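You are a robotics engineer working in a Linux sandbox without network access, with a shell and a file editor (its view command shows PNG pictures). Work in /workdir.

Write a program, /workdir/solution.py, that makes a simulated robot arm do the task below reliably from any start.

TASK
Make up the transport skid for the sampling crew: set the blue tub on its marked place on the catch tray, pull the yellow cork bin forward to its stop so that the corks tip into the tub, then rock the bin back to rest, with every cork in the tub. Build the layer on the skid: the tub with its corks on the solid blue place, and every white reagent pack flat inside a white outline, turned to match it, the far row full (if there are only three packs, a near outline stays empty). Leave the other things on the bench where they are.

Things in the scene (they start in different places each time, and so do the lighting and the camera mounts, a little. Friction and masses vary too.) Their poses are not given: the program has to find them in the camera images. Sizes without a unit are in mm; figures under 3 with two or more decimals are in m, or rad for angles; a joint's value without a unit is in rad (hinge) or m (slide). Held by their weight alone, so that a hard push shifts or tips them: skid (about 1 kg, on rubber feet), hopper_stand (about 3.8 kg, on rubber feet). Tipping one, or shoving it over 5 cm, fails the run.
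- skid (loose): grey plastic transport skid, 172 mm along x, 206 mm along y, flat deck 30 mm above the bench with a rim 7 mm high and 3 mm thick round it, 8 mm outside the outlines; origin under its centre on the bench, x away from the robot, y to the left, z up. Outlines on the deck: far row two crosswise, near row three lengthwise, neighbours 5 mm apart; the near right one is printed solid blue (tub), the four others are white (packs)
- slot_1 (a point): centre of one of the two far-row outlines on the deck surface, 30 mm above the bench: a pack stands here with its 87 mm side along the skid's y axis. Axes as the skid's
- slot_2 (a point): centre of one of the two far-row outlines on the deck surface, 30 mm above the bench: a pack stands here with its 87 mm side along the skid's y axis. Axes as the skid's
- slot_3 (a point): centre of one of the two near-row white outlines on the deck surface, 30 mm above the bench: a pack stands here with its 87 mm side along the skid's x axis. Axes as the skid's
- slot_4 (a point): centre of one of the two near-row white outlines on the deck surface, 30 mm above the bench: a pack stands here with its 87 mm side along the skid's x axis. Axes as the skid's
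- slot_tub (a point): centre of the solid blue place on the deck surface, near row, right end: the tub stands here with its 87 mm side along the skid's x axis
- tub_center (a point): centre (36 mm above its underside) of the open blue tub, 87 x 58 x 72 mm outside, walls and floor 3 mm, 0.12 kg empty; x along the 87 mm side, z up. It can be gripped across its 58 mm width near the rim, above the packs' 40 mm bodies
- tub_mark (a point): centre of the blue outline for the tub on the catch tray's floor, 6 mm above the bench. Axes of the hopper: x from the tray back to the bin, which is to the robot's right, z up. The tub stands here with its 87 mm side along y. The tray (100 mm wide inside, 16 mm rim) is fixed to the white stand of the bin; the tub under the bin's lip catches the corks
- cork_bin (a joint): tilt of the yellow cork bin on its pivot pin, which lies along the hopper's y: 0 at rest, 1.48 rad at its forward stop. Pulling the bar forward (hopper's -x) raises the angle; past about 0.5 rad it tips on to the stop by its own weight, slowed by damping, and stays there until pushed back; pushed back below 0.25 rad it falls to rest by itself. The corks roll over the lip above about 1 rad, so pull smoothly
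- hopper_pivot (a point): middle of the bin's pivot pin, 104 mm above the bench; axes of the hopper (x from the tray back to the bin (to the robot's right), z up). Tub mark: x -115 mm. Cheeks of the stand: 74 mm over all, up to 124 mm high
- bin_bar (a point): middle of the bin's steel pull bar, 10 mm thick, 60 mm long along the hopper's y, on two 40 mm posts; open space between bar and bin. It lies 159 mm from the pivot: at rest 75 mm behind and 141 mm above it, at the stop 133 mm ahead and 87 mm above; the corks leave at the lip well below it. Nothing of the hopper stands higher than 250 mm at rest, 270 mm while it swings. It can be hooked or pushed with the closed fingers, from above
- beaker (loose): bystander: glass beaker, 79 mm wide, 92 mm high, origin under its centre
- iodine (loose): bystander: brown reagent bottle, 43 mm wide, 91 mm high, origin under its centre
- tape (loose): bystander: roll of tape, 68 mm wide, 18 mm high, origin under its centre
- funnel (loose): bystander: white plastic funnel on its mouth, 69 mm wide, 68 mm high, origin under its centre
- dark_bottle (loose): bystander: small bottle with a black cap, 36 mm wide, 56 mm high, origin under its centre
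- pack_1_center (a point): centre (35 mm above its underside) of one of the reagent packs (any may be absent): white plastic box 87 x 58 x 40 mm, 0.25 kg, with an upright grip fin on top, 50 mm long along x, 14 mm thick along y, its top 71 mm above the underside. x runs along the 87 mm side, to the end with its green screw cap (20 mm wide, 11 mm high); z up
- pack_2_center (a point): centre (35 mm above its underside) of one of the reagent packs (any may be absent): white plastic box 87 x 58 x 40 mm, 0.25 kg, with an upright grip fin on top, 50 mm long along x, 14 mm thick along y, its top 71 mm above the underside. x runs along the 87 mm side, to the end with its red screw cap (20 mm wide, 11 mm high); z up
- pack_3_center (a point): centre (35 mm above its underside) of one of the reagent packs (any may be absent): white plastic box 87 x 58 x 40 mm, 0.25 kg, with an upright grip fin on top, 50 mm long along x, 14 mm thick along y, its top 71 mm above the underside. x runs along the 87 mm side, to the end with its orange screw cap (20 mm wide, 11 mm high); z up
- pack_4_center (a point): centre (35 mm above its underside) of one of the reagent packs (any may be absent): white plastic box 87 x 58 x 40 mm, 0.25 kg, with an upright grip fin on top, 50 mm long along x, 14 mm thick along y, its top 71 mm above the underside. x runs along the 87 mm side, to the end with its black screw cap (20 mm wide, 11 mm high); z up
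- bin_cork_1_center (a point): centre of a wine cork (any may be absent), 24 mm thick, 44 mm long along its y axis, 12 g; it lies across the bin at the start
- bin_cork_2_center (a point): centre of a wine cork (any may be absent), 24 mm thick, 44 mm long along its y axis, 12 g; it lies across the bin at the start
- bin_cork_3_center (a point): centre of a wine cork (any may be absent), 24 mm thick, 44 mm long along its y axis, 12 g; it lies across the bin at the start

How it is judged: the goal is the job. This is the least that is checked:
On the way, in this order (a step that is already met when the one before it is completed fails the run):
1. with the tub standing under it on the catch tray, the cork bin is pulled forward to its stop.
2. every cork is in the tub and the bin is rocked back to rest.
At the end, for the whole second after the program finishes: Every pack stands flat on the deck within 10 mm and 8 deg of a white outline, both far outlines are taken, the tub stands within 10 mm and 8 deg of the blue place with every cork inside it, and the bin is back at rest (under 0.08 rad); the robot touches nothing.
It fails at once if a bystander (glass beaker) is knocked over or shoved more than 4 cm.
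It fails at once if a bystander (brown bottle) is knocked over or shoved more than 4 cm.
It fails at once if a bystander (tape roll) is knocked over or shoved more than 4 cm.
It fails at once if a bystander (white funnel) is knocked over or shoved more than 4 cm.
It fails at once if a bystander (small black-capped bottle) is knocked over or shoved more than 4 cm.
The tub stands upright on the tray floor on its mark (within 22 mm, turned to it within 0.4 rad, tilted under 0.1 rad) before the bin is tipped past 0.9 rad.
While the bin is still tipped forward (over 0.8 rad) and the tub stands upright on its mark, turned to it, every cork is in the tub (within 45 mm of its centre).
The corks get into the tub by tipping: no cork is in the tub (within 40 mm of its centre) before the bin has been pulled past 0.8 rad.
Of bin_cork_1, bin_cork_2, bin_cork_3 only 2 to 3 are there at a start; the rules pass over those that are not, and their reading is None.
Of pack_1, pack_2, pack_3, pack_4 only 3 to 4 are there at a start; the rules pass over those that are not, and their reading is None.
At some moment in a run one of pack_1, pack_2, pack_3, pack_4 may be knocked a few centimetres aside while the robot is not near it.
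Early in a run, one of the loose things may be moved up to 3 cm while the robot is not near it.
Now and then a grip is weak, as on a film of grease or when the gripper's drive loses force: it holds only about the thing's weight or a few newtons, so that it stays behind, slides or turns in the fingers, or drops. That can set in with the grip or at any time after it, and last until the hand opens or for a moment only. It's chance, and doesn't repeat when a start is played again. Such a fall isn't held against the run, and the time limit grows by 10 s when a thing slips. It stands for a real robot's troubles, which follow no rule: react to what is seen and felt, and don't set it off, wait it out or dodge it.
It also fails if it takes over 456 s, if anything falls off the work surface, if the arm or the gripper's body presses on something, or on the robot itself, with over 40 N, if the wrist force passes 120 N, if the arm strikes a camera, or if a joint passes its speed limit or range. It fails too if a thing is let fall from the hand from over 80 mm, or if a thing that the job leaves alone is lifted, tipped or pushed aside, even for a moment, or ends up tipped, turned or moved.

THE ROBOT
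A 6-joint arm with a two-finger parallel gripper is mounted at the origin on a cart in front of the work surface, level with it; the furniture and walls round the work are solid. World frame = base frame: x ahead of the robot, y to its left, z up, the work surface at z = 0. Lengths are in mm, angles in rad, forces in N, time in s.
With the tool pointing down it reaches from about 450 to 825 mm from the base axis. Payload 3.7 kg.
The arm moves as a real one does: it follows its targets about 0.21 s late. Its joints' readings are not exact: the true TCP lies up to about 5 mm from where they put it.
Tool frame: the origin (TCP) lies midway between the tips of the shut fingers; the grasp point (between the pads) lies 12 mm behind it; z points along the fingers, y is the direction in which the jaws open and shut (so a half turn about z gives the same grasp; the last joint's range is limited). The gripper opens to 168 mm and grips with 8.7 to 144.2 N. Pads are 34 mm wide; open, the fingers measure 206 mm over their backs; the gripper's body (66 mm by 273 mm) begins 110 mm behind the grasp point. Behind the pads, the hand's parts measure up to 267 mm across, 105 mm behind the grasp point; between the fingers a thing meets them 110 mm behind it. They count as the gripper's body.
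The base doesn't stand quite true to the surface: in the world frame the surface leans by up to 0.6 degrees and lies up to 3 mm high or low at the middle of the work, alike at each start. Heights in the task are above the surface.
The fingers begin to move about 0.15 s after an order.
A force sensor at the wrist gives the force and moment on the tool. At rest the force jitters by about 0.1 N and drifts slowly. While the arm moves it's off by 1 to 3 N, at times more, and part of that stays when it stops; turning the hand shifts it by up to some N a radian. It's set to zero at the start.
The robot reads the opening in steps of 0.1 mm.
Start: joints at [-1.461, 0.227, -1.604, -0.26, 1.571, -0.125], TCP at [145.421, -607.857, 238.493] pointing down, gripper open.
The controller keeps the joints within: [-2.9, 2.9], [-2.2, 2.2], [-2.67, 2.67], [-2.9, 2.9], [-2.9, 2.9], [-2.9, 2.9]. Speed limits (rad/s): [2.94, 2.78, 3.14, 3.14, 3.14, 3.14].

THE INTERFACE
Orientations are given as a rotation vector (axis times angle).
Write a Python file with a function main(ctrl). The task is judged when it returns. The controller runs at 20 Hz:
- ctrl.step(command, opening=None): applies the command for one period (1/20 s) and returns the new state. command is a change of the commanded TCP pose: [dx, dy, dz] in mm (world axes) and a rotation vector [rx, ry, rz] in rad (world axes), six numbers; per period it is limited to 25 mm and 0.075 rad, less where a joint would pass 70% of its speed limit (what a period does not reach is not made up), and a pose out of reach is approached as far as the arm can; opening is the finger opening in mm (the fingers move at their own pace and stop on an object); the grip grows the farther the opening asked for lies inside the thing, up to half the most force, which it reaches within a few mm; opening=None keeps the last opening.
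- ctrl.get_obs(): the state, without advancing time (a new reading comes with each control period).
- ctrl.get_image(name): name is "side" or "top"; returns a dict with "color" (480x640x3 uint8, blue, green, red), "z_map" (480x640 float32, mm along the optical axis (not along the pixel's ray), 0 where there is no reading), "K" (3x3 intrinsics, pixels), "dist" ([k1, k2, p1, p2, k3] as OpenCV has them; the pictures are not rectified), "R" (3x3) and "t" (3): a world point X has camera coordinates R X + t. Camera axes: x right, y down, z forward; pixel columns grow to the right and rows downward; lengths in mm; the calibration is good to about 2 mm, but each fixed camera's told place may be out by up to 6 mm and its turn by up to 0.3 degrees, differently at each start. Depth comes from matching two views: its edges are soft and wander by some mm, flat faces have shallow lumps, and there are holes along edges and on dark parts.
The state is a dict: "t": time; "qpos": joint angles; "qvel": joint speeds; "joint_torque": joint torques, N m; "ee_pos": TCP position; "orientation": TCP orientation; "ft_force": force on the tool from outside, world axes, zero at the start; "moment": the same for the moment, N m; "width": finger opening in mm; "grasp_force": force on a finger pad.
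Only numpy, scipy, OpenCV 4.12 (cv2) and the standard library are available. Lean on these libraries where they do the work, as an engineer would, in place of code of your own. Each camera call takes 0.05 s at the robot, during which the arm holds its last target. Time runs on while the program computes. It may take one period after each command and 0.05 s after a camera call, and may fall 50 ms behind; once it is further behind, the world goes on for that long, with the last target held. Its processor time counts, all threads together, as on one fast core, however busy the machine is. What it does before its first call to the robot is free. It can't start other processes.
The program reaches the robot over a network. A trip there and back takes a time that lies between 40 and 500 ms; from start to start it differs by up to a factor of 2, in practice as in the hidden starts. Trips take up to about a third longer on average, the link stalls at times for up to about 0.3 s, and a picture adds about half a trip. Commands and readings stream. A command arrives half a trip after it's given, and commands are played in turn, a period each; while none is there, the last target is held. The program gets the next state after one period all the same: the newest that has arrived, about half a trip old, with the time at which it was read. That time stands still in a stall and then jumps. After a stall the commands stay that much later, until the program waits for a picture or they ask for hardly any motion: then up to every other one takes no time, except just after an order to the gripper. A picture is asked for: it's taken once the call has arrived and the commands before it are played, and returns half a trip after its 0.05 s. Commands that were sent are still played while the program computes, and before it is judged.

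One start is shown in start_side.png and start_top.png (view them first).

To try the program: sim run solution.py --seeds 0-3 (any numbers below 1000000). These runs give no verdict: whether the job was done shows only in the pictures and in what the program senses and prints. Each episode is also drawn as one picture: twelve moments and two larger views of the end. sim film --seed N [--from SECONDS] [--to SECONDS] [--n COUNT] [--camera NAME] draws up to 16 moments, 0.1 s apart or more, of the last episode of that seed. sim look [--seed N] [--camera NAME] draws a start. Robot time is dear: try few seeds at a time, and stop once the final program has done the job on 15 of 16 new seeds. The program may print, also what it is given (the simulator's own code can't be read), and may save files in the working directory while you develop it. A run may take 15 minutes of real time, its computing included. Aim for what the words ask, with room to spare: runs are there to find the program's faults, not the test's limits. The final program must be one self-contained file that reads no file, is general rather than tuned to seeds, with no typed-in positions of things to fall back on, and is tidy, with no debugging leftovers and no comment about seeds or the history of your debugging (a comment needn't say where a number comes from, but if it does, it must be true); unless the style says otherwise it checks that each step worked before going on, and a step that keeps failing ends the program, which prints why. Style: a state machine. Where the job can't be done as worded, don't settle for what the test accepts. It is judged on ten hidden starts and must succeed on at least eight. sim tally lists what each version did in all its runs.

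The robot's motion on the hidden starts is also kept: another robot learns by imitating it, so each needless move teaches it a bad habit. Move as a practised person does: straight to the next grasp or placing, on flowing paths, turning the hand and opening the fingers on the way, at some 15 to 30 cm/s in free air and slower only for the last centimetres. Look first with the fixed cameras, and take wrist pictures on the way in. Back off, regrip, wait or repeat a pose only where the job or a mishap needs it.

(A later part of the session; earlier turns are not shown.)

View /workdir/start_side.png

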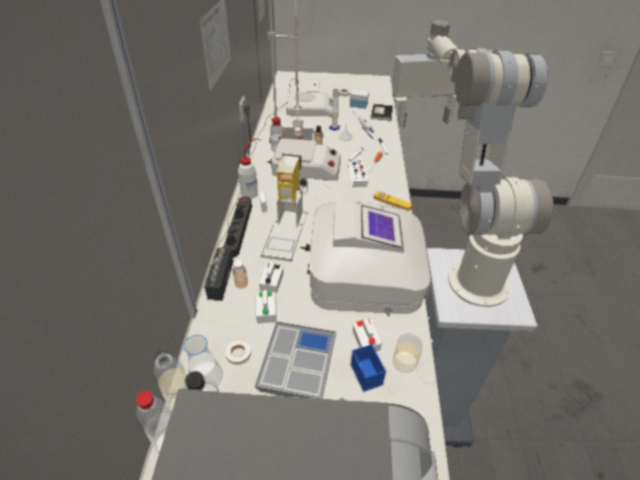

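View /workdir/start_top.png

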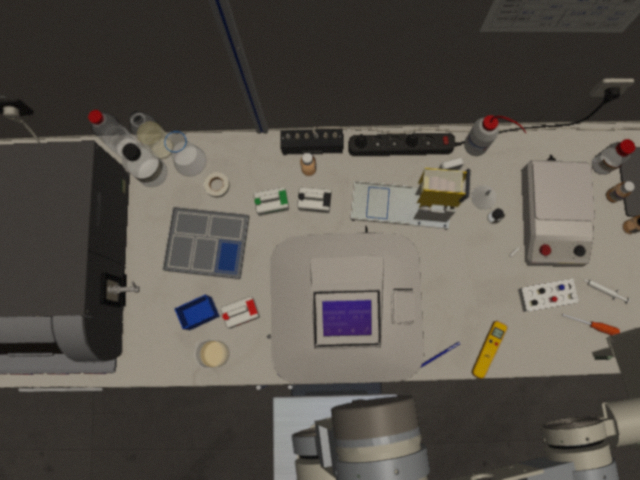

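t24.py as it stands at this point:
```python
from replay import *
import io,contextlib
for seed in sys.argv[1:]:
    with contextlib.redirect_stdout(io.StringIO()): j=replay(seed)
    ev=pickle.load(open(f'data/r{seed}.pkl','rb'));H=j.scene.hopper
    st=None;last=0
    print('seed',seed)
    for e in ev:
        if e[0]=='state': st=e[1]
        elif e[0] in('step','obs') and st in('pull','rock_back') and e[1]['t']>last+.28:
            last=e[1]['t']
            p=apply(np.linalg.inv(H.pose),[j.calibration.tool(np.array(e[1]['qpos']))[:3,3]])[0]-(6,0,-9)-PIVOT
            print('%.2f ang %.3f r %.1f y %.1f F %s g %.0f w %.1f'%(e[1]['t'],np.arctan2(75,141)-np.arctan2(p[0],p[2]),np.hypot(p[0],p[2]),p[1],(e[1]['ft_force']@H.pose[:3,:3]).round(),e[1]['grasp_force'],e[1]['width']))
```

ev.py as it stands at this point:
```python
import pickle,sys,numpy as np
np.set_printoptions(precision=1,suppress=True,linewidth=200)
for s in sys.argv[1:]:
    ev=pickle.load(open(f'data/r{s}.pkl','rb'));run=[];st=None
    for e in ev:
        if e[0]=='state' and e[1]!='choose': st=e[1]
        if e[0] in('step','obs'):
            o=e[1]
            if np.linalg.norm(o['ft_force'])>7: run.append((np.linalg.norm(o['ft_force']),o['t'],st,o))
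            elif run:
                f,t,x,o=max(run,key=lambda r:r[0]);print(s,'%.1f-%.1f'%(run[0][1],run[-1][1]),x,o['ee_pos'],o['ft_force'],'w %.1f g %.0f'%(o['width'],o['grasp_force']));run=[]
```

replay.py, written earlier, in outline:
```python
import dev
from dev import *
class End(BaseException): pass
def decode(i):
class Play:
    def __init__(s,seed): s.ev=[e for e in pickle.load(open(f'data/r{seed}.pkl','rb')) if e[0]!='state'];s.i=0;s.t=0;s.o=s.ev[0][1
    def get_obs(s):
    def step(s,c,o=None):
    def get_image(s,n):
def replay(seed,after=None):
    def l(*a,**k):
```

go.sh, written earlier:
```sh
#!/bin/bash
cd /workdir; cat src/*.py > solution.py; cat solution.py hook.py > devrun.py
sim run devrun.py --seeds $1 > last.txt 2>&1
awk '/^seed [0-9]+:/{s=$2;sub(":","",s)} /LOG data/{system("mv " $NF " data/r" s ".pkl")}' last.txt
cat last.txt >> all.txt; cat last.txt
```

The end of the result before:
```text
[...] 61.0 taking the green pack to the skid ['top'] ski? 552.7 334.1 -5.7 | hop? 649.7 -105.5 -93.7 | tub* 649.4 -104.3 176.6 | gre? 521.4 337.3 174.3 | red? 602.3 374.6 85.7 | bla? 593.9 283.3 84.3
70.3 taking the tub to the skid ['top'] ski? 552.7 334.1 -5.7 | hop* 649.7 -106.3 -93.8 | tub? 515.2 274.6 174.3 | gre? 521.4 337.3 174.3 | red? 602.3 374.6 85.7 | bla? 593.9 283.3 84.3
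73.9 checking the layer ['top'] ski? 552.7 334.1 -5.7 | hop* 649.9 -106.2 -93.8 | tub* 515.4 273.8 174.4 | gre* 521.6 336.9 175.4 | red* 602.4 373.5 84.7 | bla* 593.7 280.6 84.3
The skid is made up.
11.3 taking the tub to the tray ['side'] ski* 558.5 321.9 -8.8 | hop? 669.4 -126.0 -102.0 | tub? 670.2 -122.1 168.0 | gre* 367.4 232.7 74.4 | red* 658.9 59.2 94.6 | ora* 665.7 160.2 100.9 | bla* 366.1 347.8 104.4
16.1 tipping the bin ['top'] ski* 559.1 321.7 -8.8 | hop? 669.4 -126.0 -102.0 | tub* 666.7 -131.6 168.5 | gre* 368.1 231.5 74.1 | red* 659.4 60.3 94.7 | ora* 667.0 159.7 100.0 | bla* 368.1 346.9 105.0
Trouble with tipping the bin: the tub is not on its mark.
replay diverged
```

```bash
cd /workdir && ./go.sh 4 && ./go.sh 6 && python3 t24.py 4 6
```

```text
seed 4: ran (73.6 s, 1.97 s of it while the program computed)
  peaks (forces smoothed over 0.04 s; joint_speed as a share of its limit): {'wrist_N': 43.85, 'joint_speed': 0.42}
  printed:
    4.0 taking the tub to the tray at [ 523.5 -322.    -0. ] yaw 90 tilt 0 grip w87 cost 0.0 open 123/101
    27.0 taking the red pack to the skid at [659.4  60.6  -0. ] yaw 95 tilt 0 grip w14 cost 0.5 open 74/28
    36.2 taking the orange pack to the skid at [665.6 161.5  -0. ] yaw 101 tilt 0 grip w14 cost 0.0 open 74/28
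    44.7 taking the green pack to the skid at [367.7 234.1  -0. ] yaw 75 tilt 0 grip w14 cost 0.0 open 74/28
    54.1 taking the black pack to the skid at [366.8 348.9  -0. ] yaw 104 tilt 0 grip w14 cost 0.0 open 74/19
    60.2 taking the tub to the skid at [ 669.5 -120.7    6. ] yaw 169 tilt 0 grip w87 cost 0.0 open 123/92
    The skid is made up.
       END green pack [-31.5  63. ] [-1.1 -0.4 -0. ] 0.6 deg True
       END red pack [46. 46.] [ 0.  -1.8 -0. ] -0.0 deg True
       END orange pack [ 46. -46.] [ 0.1 -2.8  0. ] -0.2 deg True
       END black pack [-31.5   0. ] [ 0.5 -0.5  0. ] 1.3 deg True
       END tub [-31.5 -63. ] [0.9 0.4 0. ] -0.7 deg True
       peaks approach 28@51 pick 8@61 check_grip 8@46 carry 12@56 pull 37@20 rock_back 41@21
    t=71.8 pictures tstststststststtt LOG data/run_543602.pkl
seed 4 drawn, picture: /workdir/pics/film_23_4.png
1 run
seed 6: ran (91.4 s, 5.19 s of it while the program computed)
  peaks (forces smoothed over 0.04 s; joint_speed as a share of its limit): {'wrist_N': 49.2, 'joint_speed': 0.41}
  printed:
    4.0 taking the tub to the tray at [ 527.6 -330.4   -0. ] yaw 92 tilt 0 grip w87 cost 0.0 open 123/101
    26.9 taking the orange pack to the skid at [668.6  47.4  -0. ] yaw 78 tilt 0 grip w14 cost 0.5 open 50/28
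    36.2 taking the red pack to the skid at [683.3 166.5  -0. ] yaw 112 tilt 0 grip w14 cost 0.0 open 74/28
    44.7 taking the black pack to the skid at [358.  238.8  -0. ] yaw 111 tilt 0 grip w14 cost 0.0 open 74/28
    53.8 taking the green pack to the skid at [372.7 392.5  -0. ] yaw 85 tilt 0 grip w14 cost 0.0 open 38/19
    60.9 taking the tub to the skid at [ 674.9 -112.8    6. ] yaw 171 tilt 0 grip w87 cost 0.0 open 123/92
    Trouble with checking the layer: not all of it can be seen.
    Trouble with checking the layer: can't find the green pack.
    Trouble with checking the layer: can't find the green pack.
    Trouble with checking the layer: can't find the green pack.
    Trouble with checking the layer: can't find the green pack.
    Trouble with checking the layer: can't find the green pack.
    Stopped: checking the layer keeps failing.
       END green pack [-31.5   0. ] [ 0. -1.  0.] 0.0 deg False
       END red pack [ 46. -46.] [-1.1 -1.6 -0. ] -0.5 deg True
       END orange pack [46. 46.] [-1.1 -1.  -0. ] 0.0 deg True
       END black pack [-31.5  63. ] [-1.7 -0.2 -0. ] 0.8 deg True
       END tub [-31.5 -63. ] [-0.3 -0.4  0. ] -0.4 deg True
       peaks approach 18@51 check_grip 9@7 carry 12@46 take_bar 15@16 pull 47@20 rock_back 51@21
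    t=89.1 pictures tstststststststttststststststs LOG data/run_513361.pkl
seed 6 drawn, picture: /workdir/pics/film_24_6.png
1 run
seed 4
16.08 ang -0.005 r 160.8 y -0.2 F [-2. -2.  4.] g 36 w 68.8
16.38 ang -0.005 r 160.8 y -0.2 F [-2. -3.  6.] g 36 w 68.8
16.69 ang -0.002 r 160.8 y -0.5 F [3. 4. 3.] g 25 w 69.1
17.03 ang 0.125 r 160.9 y -0.5 F [-1.  4. -4.] g 25 w 69.1
17.36 ang 0.398 r 160.8 y -0.2 F [ 1. -2. -2.] g 25 w 69.1
17.68 ang 0.693 r 160.5 y -0.1 F [-1. -1.  0.] g 26 w 69.1
17.99 ang 0.812 r 160.3 y -0.1 F [-1. -0.  1.] g 27 w 69.1
18.33 ang 0.900 r 160.3 y -0.2 F [ 1.  4. -4.] g 27 w 69.1
18.62 ang 0.970 r 160.4 y -0.3 F [ 3.  6. -5.] g 28 w 69.1
18.94 ang 1.049 r 160.4 y -0.2 F [ 2.  5. -3.] g 28 w 69.1
19.23 ang 1.126 r 160.3 y 0.0 F [-1.  1.  2.] g 29 w 69.2
19.55 ang 1.255 r 159.8 y 0.3 F [-3. -2.  4.] g 31 w 69.2
20.44 ang 1.446 r 158.9 y 1.0 F [  0. -19.  32.] g 35 w 69.3
20.74 ang 1.446 r 158.9 y 1.0 F [  0. -20.  33.] g 35 w 69.3
21.03 ang 1.446 r 158.9 y 1.0 F [  0. -21.  35.] g 28 w 69.3
21.34 ang 1.435 r 159.1 y 0.2 F [-5.  8. -2.] g 20 w 69.5
21.64 ang 1.264 r 159.1 y -0.6 F [-2.  9. -4.] g 18 w 69.5
21.94 ang 0.976 r 159.7 y -0.3 F [-3.  5. -1.] g 15 w 69.3
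22.26 ang 0.654 r 160.9 y -0.4 F [-2.  3. -9.] g 14 w 69.3
22.54 ang 0.373 r 162.0 y 0.1 F [-3. -5. -5.] g 13 w 69.3
22.85 ang 0.106 r 162.6 y -0.1 F [-2. -4. -4.] g 13 w 69.3
23.57 ang -0.005 r 164.4 y 1.1 F [-1.  1. -0.] g 0 w 99.4
seed 6
15.89 ang 0.008 r 160.7 y -1.4 F [ -2. -12.   9.] g 36 w 68.8
16.24 ang 0.008 r 160.7 y -1.4 F [ -2. -12.   9.] g 36 w 68.8
16.55 ang 0.024 r 160.7 y -2.2 F [ 3. -1.  1.] g 26 w 69.1
16.84 ang 0.150 r 161.1 y -2.0 F [ 2. -3. -4.] g 25 w 69.1
17.23 ang 0.513 r 161.9 y -1.8 F [ 3. -0. -4.] g 26 w 69.1
17.54 ang 0.733 r 162.1 y -1.8 F [ 2.  4. -2.] g 26 w 69.1
17.85 ang 0.829 r 162.1 y -1.8 F [1. 5. 1.] g 27 w 69.1
18.18 ang 0.912 r 162.0 y -1.6 F [1. 6. 2.] g 28 w 69.1
18.47 ang 0.979 r 162.1 y -1.7 F [ 3.  7. -3.] g 28 w 69.1
18.75 ang 1.049 r 162.1 y -1.4 F [ 2.  6. -1.] g 29 w 69.1
19.08 ang 1.131 r 162.1 y -1.2 F [1. 3. 3.] g 30 w 69.2
19.38 ang 1.253 r 161.6 y -0.9 F [-2.  3.  5.] g 32 w 69.2
20.15 ang 1.450 r 160.7 y 0.0 F [  4. -23.  41.] g 35 w 69.3
20.43 ang 1.450 r 160.7 y 0.1 F [  5. -24.  42.] g 35 w 69.3
20.78 ang 1.450 r 160.7 y 0.1 F [  4. -24.  43.] g 35 w 69.3
21.08 ang 1.449 r 160.8 y -0.8 F [-1.  6. -1.] g 20 w 69.5
21.38 ang 1.327 r 160.8 y -2.0 F [-2.  9. -4.] g 19 w 69.5
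21.70 ang 1.020 r 160.8 y -1.8 F [-2.  6. -3.] g 16 w 69.5
22.02 ang 0.696 r 161.3 y -1.7 F [-0. -1. -5.] g 14 w 69.3
22.32 ang 0.380 r 161.8 y -1.5 F [-1. -9. -3.] g 14 w 69.3
22.62 ang 0.119 r 161.8 y -2.1 F [ 0. -5. -3.] g 13 w 69.3
23.33 ang 0.009 r 164.0 y -0.8 F [ 1. -1.  0.] g 0 w 99.3
```

```bash
cd /workdir && python3 ev.py 4 6; python3 tr.py 4 49.5 52 2; python3 replay.py 6 green | cut -c1-250 | tail -12; cat tr.py
```

View /workdir/pics/a.png

```text
4 6.7-7.3 carry [ 523.6 -322.3   49.8] [-3.   2.9  9. ] w 86.7 g 72
4 18.4-18.8 pull [ 660.  -174.5  238.1] [ 5.7 -4.6 -6.4] w 69.1 g 28
4 19.5-19.5 pull [ 668.4 -138.7  212.7] [-2.4  3.8  5.9] w 69.2 g 31
4 20.4-21.9 rock_back [ 673.9 -116.7  185.8] [-20.8   4.4  34.9] w 69.3 g 28
4 22.2-22.4 rock_back [ 652.2 -210.4  251.2] [  4.8   0.  -10.8] w 69.3 g 14
4 22.4-22.5 rock_back [ 643.3 -254.4  255.5] [-4.   4.5 -5.9] w 69.3 g 13
4 29.0-29.6 carry [661.1  60.4  54.4] [-3.8  0.2  6.9] w 13.7 g 72
4 38.4-38.4 carry [667.  161.4  47.1] [ 6.  -0.5  5. ] w 13.7 g 72
4 46.3-46.9 carry [369.4 234.7  46.6] [-5.1 -2.5 10.8] w 13.7 g 72
4 51.4-51.4 approach [537.4 390.1  79.3] [-16.2  -8.9  21.5] w 13.9 g 22
4 51.5-51.5 approach [538.1 390.6  79.2] [-6.3 -3.5  9.1] w 13.9 g 22
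4 56.1-56.9 carry [368.2 350.1  46.7] [-4.8 -4.  10.7] w 13.7 g 72
4 60.5-60.5 pick [528.4 328.   78.2] [-5.4 -1.2  5.2] w 13.9 g 22
6 6.7-7.2 carry [ 526.9 -330.8   49.2] [-4.3  2.4  7.2] w 86.7 g 72
6 15.8-16.4 pull [ 640.7 -310.5  235.2] [-11.5   2.6  10.9] w 68.8 g 36
6 17.0-17.1 pull [ 647.2 -269.2  251. ] [-3.4 -2.5 -6.7] w 69.1 g 25
6 18.4-18.6 pull [ 665.7 -162.7  236.6] [ 6.2 -4.2 -2.6] w 69.1 g 28
6 18.7-18.7 pull [ 667.2 -155.1  232.3] [ 5.7 -3.8 -1.2] w 69.1 g 28
6 19.5-21.0 rock_back [ 677.1 -107.5  185.4] [-26.1   0.2  43.5] w 69.3 g 35
6 21.1-21.6 rock_back [ 675.5 -109.5  188.8] [10.8 -1.1 -4.2] w 69.5 g 20
6 22.2-22.3 rock_back [ 650.1 -254.6  253.7] [-8.9  2.2 -2.7] w 69.3 g 14
6 22.8-22.8 rock_back [ 641.1 -304.4  239.6] [-5.3  2.1 -4.5] w 69.3 g 13
6 29.3-29.6 carry [667.7  45.8  53.3] [-3.9 -1.   6.8] w 13.7 g 72
6 46.3-46.8 carry [357.9 238.   46. ] [-5.5 -3.3 10.1] w 13.7 g 72
6 50.8-50.8 approach [523.5 382.3  78.6] [-10.2  -5.9  13.9] w 13.9 g 21
6 50.9-50.9 approach [523.9 382.6  78.6] [-5.9 -3.3  7.9] w 13.9 g 22
6 56.1-56.6 carry [373.  391.6  46.2] [-4.1 -3.2  5.7] w 13.7 g 72
6 64.9-64.9 carry [ 674.6 -114.5   55.6] [-4.3  0.   5.6] w 86.7 g 72
6 65.0-65.2 carry [ 674.6 -114.5   55.6] [-4.3  0.1  5.7] w 86.7 g 72
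6 65.3-65.5 carry [ 674.6 -114.5   55.6] [-4.2  0.1  5.8] w 86.7 g 72
49.50 [537.4 389.5 119.5] w 13.7 g 72.1 [ 1.3 -0.4 -3.4] [ 0.  -2.7  0.6] 11.0
img top
50.07 [537.6 390.1 115.3] w 13.7 g 72.1 [ 0.6 -0.4 -2.5] [ 0.2 -2.4  0.8] obs
state set_down
50.14 [537.6 390.1 115.1] w 13.7 g 72.1 [ 0.7 -0.4 -2.7] [-0.1 -2.  -0.3] 11.0
50.24 [537.6 390.1 115.1] w 13.7 g 72.1 [ 0.8 -0.3 -2.5] [ 0.7 -2.5  1.3] 11.0
50.34 [537.6 390.1 115. ] w 13.7 g 72.1 [ 0.7 -0.2 -2.7] [ 0.3 -2.3  0.4] 11.0
50.42 [537.5 390.1 115. ] w 13.7 g 72.1 [ 0.8 -0.3 -2.6] [ 0.  -1.   1.1] 11.0
50.54 [537.5 390.1 115. ] w 13.7 g 72.1 [ 0.7 -0.3 -2.5] [ 0.2 -0.3  1.4] 13.424
50.62 [537.6 390.1 114.8] w 13.7 g 72.1 [ 0.7 -0.1 -2.6] [ 0.6 -3.6  1.4] 13.424
50.74 [537.8 390.2 113.1] w 13.7 g 72.1 [ 0.6 -0.6 -2. ] [ 1.1 -1.8  0.7] 13.424
50.83 [537.9 390.2 109.7] w 13.7 g 72.1 [ 0.8 -0.2 -1.9] [ 0.2 -3.3  1.3] 13.424
50.92 [537.8 390.2 104.4] w 13.7 g 72.1 [ 1.   0.  -2.3] [ 1.4 -3.2  0.3] 13.424
51.02 [537.5 390.1  97.5] w 13.9 g 21.7 [ 1.3 -0.1 -2.5] [-0.  -3.   0.7] 13.424
51.09 [537.4 390.1  92.8] w 13.9 g 21.6 [ 0.5 -0.5 -2.7] [ 1.1 -3.2  0.5] 28.0
state choose
state approach
51.23 [537.3 390.   84.1] w 13.9 g 21.6 [ 0.7  0.2 -3.2] [ 1.4 -3.1  0.5] 28.0
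51.33 [537.3 390.   80.2] w 13.9 g 21.6 [ 0.5 -0.1 -2.9] [ 1.1 -2.7  1.1] 28.0
51.43 [537.8 390.4  79.3] w 13.9 g 21.5 [-2.3 -2.3  2.5] [-57.   77.5  -1.9] 28.0
51.52 [538.1 390.6  79.2] w 13.9 g 21.7 [-6.3 -3.5  9.1] [-94.8 184.   -4.4] 28.0
51.63 [538.2 390.6  79. ] w 21.3 g 0.0 [ 0.9 -0.2  0.1] [ 1.7 -1.9  0.8] 74.0
51.72 [538.1 390.6  78.8] w 26.9 g 0.0 [ 0.8 -0.2 -0.1] [-0.6 -1.5  0.8] 74.0
51.81 [537.4 390.2  78.5] w 27.9 g 0.0 [ 0.9 -0.3  0. ] [ 2.8 -5.2  0.9] 74.0
51.94 [535.9 389.4  83.7] w 28.0 g 0.0 [ 0.   0.4 -1.6] [ 0.1 -0.9  0.1] 74.0
74.7 checking the layer ['top', 'side'] ski? 552.0 319.8 -2.9 | hop* 675.8 -115.5 -99.5 | tub* 517.6 258.0 176.7 | gre! 520.5 320.4 -2.9 | red* 595.1 270.1 86.7 | ora* 599.7 362.5 87.1 | bla* 522.7 384.2 177.9
77.5 checking the layer ['top', 'side'] ski? 552.0 319.8 -2.9 | hop* 675.6 -115.5 -99.5 | tub* 517.4 258.1 176.6 | gre! 520.5 320.4 -2.9 | red* 594.9 270.1 86.7 | ora* 599.6 362.6 87.2 | bla* 522.5 384.2 178.0
Trouble with checking the layer: can't find the green pack.
81.7 checking the layer ['top', 'side'] ski? 552.0 319.8 -2.9 | hop* 675.5 -115.5 -99.5 | tub* 517.3 258.2 176.7 | gre! 520.5 320.4 -2.9 | red* 594.7 270.1 86.7 | ora* 599.4 362.6 87.2 | bla* 522.3 384.2 178.0
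Trouble with checking the layer: can't find the green pack.
84.2 checking the layer ['top', 'side'] ski? 552.0 319.8 -2.9 | hop* 675.4 -115.5 -99.5 | tub* 517.2 258.1 176.7 | gre! 520.5 320.4 -2.9 | red* 594.6 270.1 86.7 | ora* 599.3 362.6 87.2 | bla* 522.2 384.1 178.0
Trouble with checking the layer: can't find the green pack.
86.6 checking the layer ['top', 'side'] ski? 552.0 319.8 -2.9 | hop* 675.3 -115.6 -99.5 | tub* 517.1 258.1 176.7 | gre! 520.5 320.4 -2.9 | red* 594.5 270.1 86.7 | ora* 599.2 362.6 87.2 | bla* 522.0 384.1 178.0
Trouble with checking the layer: can't find the green pack.
89.1 checking the layer ['top', 'side'] ski? 552.0 319.8 -2.9 | hop* 675.2 -115.5 -99.6 | tub* 517.0 258.1 176.7 | gre! 520.5 320.4 -2.9 | red* 594.4 270.1 86.6 | ora* 599.1 362.5 87.2 | bla* 522.0 384.1 177.9
Trouble with checking the layer: can't find the green pack.
Stopped: checking the layer keeps failing.
import pickle,sys,numpy as np
np.set_printoptions(precision=1,suppress=True,linewidth=200)
ev=pickle.load(open(f'data/r{sys.argv[1]}.pkl','rb'));a,b=float(sys.argv[2]),float(sys.argv[3]);k=int(sys.argv[4]);t=0
for i,e in enumerate(ev):
    if e[0] in('step','obs'):
        o=e[1];t=o['t']
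        if a<=t<=b and (i%k==0 or e[0]=='obs'): print('%.2f'%t,o['ee_pos'],'w %.1f g %.1f'%(o['width'],o['grasp_force']),o['ft_force'],o['moment']*100,e[3] if e[0]=='step' else 'obs')
    elif a<=t<=b: print(e[0],e[-1])
```

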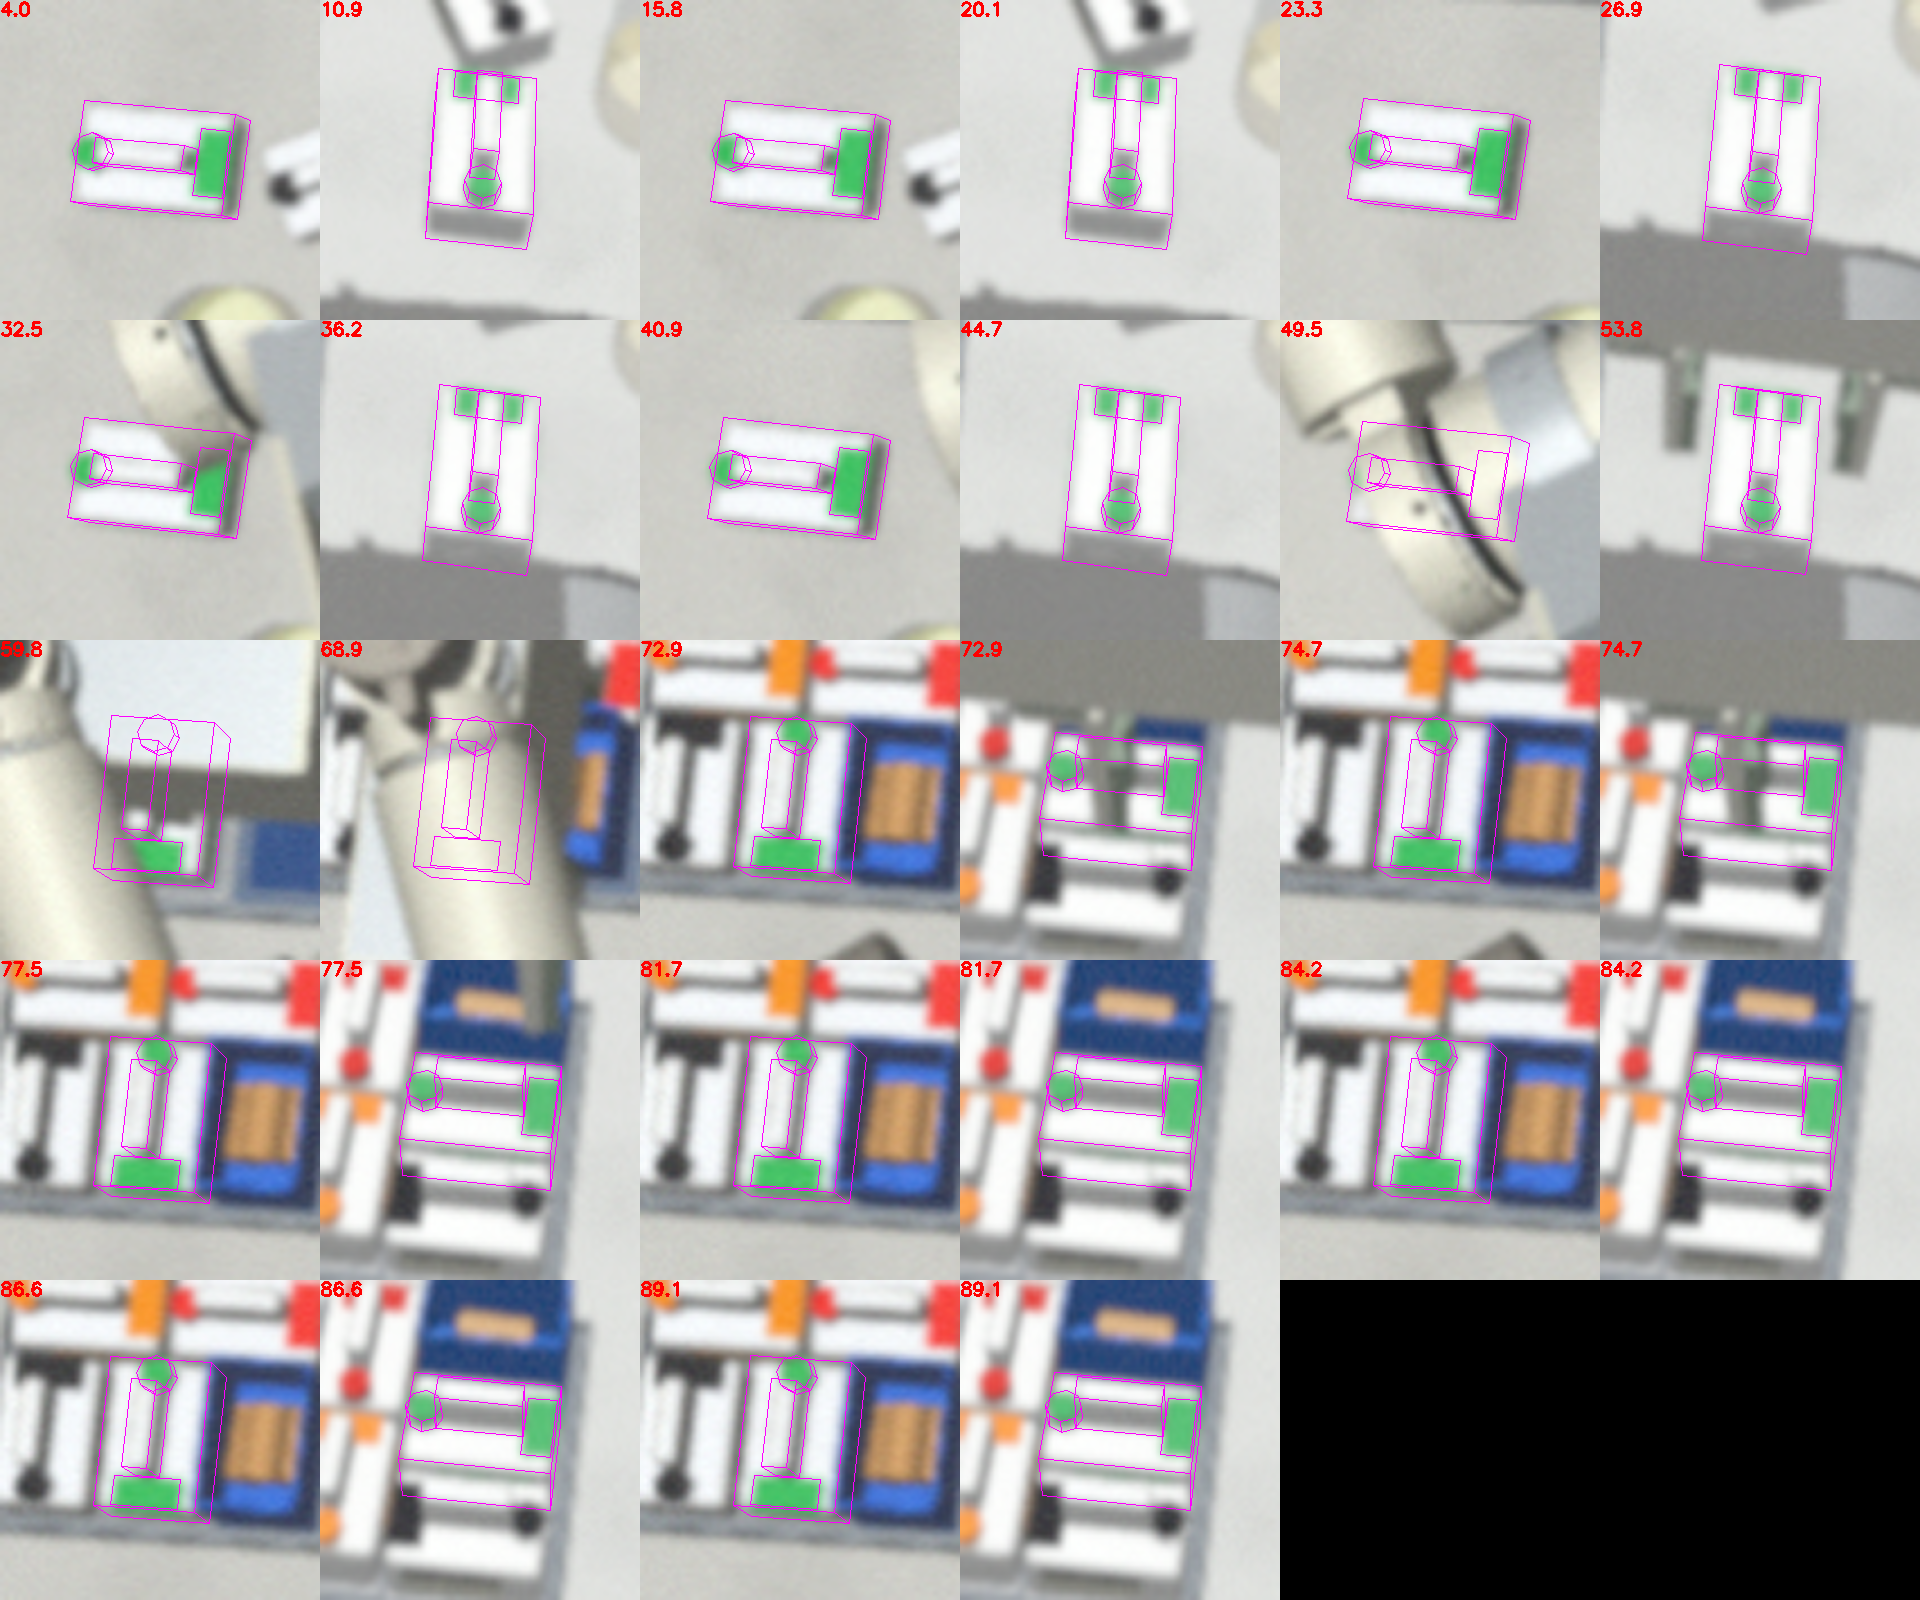

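```bash
cd /workdir && cat > t25.py <<'E'
from replay import *
import io,contextlib,dev
rows=[]
acc=Thing.accepts
def a(self,f):
    r=acc(self,f);rows.append((seed,self.name,f.view.name,f.visible,f.misfit,f.solid,r,f.pose[:3,3].round()));return r
Thing.accepts=a
for seed in sys.argv[1:]:
    with contextlib.redirect_stdout(io.StringIO()): j=replay(seed)
print(len(rows))
for r in rows:
    if r[3]>.3 and (r[4]>.52 or (r[5]<.75 and r[1]!='tub')): print('%s %s %s v%.2f m%.2f s%.2f %s %s'%r)
E
python3 t25.py 4 5 6 7
```

```text
784
4 black pack top v0.74 m0.55 s0.98 True [528. 327.  30.]
4 black pack top v0.74 m0.55 s0.98 True [528. 327.  30.]
5 red pack top v0.77 m0.53 s0.95 True [524. 335.  30.]
5 red pack top v0.77 m0.53 s0.95 True [524. 335.  30.]
6 green pack top v1.00 m0.77 s0.28 False [366. 344.  -0.]
6 green pack top v1.00 m0.77 s0.28 False [366. 344.  -0.]
6 green pack top v0.77 m0.69 s0.94 False [520. 321.  30.]
6 green pack top v0.77 m0.69 s0.94 False [520. 321.  30.]
6 green pack top v0.77 m0.68 s0.94 False [520. 321.  30.]
6 green pack top v0.77 m0.68 s0.94 False [520. 321.  30.]
6 red pack top v0.83 m0.42 s0.73 True [595. 270.  30.]
6 red pack top v0.83 m0.42 s0.73 True [595. 270.  30.]
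6 green pack top v0.77 m0.68 s0.94 False [520. 321.  30.]
6 green pack top v0.77 m0.68 s0.93 False [520. 321.  30.]
6 green pack top v0.77 m0.69 s0.93 False [520. 321.  30.]
6 green pack top v0.77 m0.68 s0.94 False [520. 321.  30.]
6 green pack top v0.75 m0.76 s0.87 False [530. 320.  30.]
6 green pack top v0.72 m0.73 s0.90 False [531. 319.  30.]
6 green pack top v0.76 m0.66 s0.95 False [520. 320.  30.]
6 green pack top v0.76 m0.67 s0.95 False [520. 320.  30.]
6 green pack top v0.77 m0.68 s0.95 False [520. 321.  30.]
6 green pack top v0.77 m0.69 s0.95 False [520. 321.  30.]
6 green pack top v0.77 m0.68 s0.95 False [520. 321.  30.]
6 green pack top v0.77 m0.68 s0.95 False [520. 321.  30.]
6 green pack top v0.77 m0.69 s0.95 False [520. 321.  30.]
6 green pack top v0.77 m0.68 s0.95 False [520. 321.  30.]
6 green pack top v0.74 m0.65 s0.95 False [521. 319.  30.]
6 green pack top v0.75 m0.66 s0.96 False [521. 319.  30.]
6 green pack top v0.75 m0.65 s0.96 False [521. 319.  30.]
6 green pack top v0.74 m0.65 s0.96 False [521. 319.  30.]
6 green pack top v0.77 m0.68 s0.96 False [520. 321.  30.]
6 green pack top v0.77 m0.68 s0.96 False [520. 321.  30.]
6 red pack top v0.83 m0.42 s0.71 True [595. 270.  30.]
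6 red pack top v0.83 m0.42 s0.71 True [595. 270.  30.]
6 green pack top v0.77 m0.69 s0.96 False [520. 321.  30.]
6 green pack top v0.77 m0.68 s0.96 False [520. 321.  30.]
6 green pack top v0.77 m0.69 s0.96 False [520. 321.  30.]
6 green pack top v0.77 m0.69 s0.96 False [520. 321.  30.]
6 green pack top v0.74 m0.66 s0.94 False [521. 320.  30.]
6 green pack top v0.75 m0.78 s0.86 False [530. 320.  31.]
6 green pack top v0.76 m0.68 s0.94 False [521. 320.  30.]
6 green pack top v0.76 m0.67 s0.94 False [521. 320.  30.]
6 green pack top v0.76 m0.69 s0.96 False [519. 321.  30.]
6 green pack top v0.75 m0.69 s0.96 False [519. 321.  30.]
6 green pack top v0.75 m0.69 s0.96 False [520. 321.  30.]
6 green pack top v0.75 m0.69 s0.96 False [520. 321.  30.]
6 green pack top v0.75 m0.69 s0.96 False [520. 321.  30.]
6 green pack top v0.75 m0.69 s0.96 False [520. 321.  30.]
6 green pack top v0.72 m0.76 s0.89 False [530. 319.  30.]
6 green pack top v0.73 m0.76 s0.89 False [530. 319.  30.]
6 green pack top v0.74 m0.67 s0.96 False [521. 319.  30.]
6 green pack top v0.74 m0.67 s0.96 False [521. 320.  30.]
6 green pack top v0.77 m0.68 s0.95 False [519. 321.  30.]
6 green pack top v0.77 m0.69 s0.95 False [519. 321.  30.]
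6 green pack top v0.75 m0.69 s0.94 False [520. 321.  30.]
6 green pack top v0.75 m0.68 s0.95 False [520. 321.  30.]
6 green pack top v0.75 m0.69 s0.94 False [520. 321.  30.]
6 green pack top v0.75 m0.68 s0.94 False [520. 321.  30.]
6 green pack top v0.73 m0.75 s0.84 False [529. 319.  30.]
6 green pack top v0.69 m0.76 s0.85 False [530. 319.  31.]
6 green pack top v0.73 m0.66 s0.93 False [521. 319.  30.]
6 green pack top v0.74 m0.67 s0.92 False [521. 319.  30.]
6 green pack top v0.75 m0.68 s0.91 False [519. 321.  30.]
6 green pack top v0.75 m0.68 s0.92 False [519. 321.  30.]
6 green pack top v0.75 m0.68 s0.92 False [520. 321.  30.]
6 green pack top v0.75 m0.69 s0.93 False [520. 320.  30.]
6 green pack top v0.75 m0.69 s0.92 False [520. 321.  30.]
6 green pack top v0.75 m0.69 s0.92 False [520. 321.  30.]
6 green pack top v0.74 m0.67 s0.91 False [521. 319.  30.]
6 green pack top v0.74 m0.67 s0.90 False [521. 319.  30.]
6 green pack top v0.72 m0.65 s0.91 False [521. 319.  30.]
6 green pack top v0.73 m0.66 s0.93 False [521. 319.  31.]
6 green pack top v0.77 m0.69 s0.93 False [519. 321.  30.]
6 green pack top v0.77 m0.69 s0.93 False [519. 321.  30.]
6 green pack top v0.75 m0.68 s0.94 False [520. 320.  30.]
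6 green pack top v0.75 m0.69 s0.94 False [520. 320.  30.]
6 green pack top v0.75 m0.68 s0.94 False [520. 320.  30.]
6 green pack top v0.75 m0.68 s0.94 False [520. 320.  30.]
6 green pack top v0.73 m0.66 s0.93 False [520. 320.  30.]
6 green pack top v0.73 m0.76 s0.81 False [530. 320.  31.]
6 green pack top v0.74 m0.67 s0.93 False [520. 319.  30.]
6 green pack top v0.74 m0.67 s0.92 False [520. 319.  30.]
7 red pack top v0.81 m0.75 s0.27 False [587. 376.  30.]
7 red pack top v0.81 m0.75 s0.27 False [587. 376.  30.]
```

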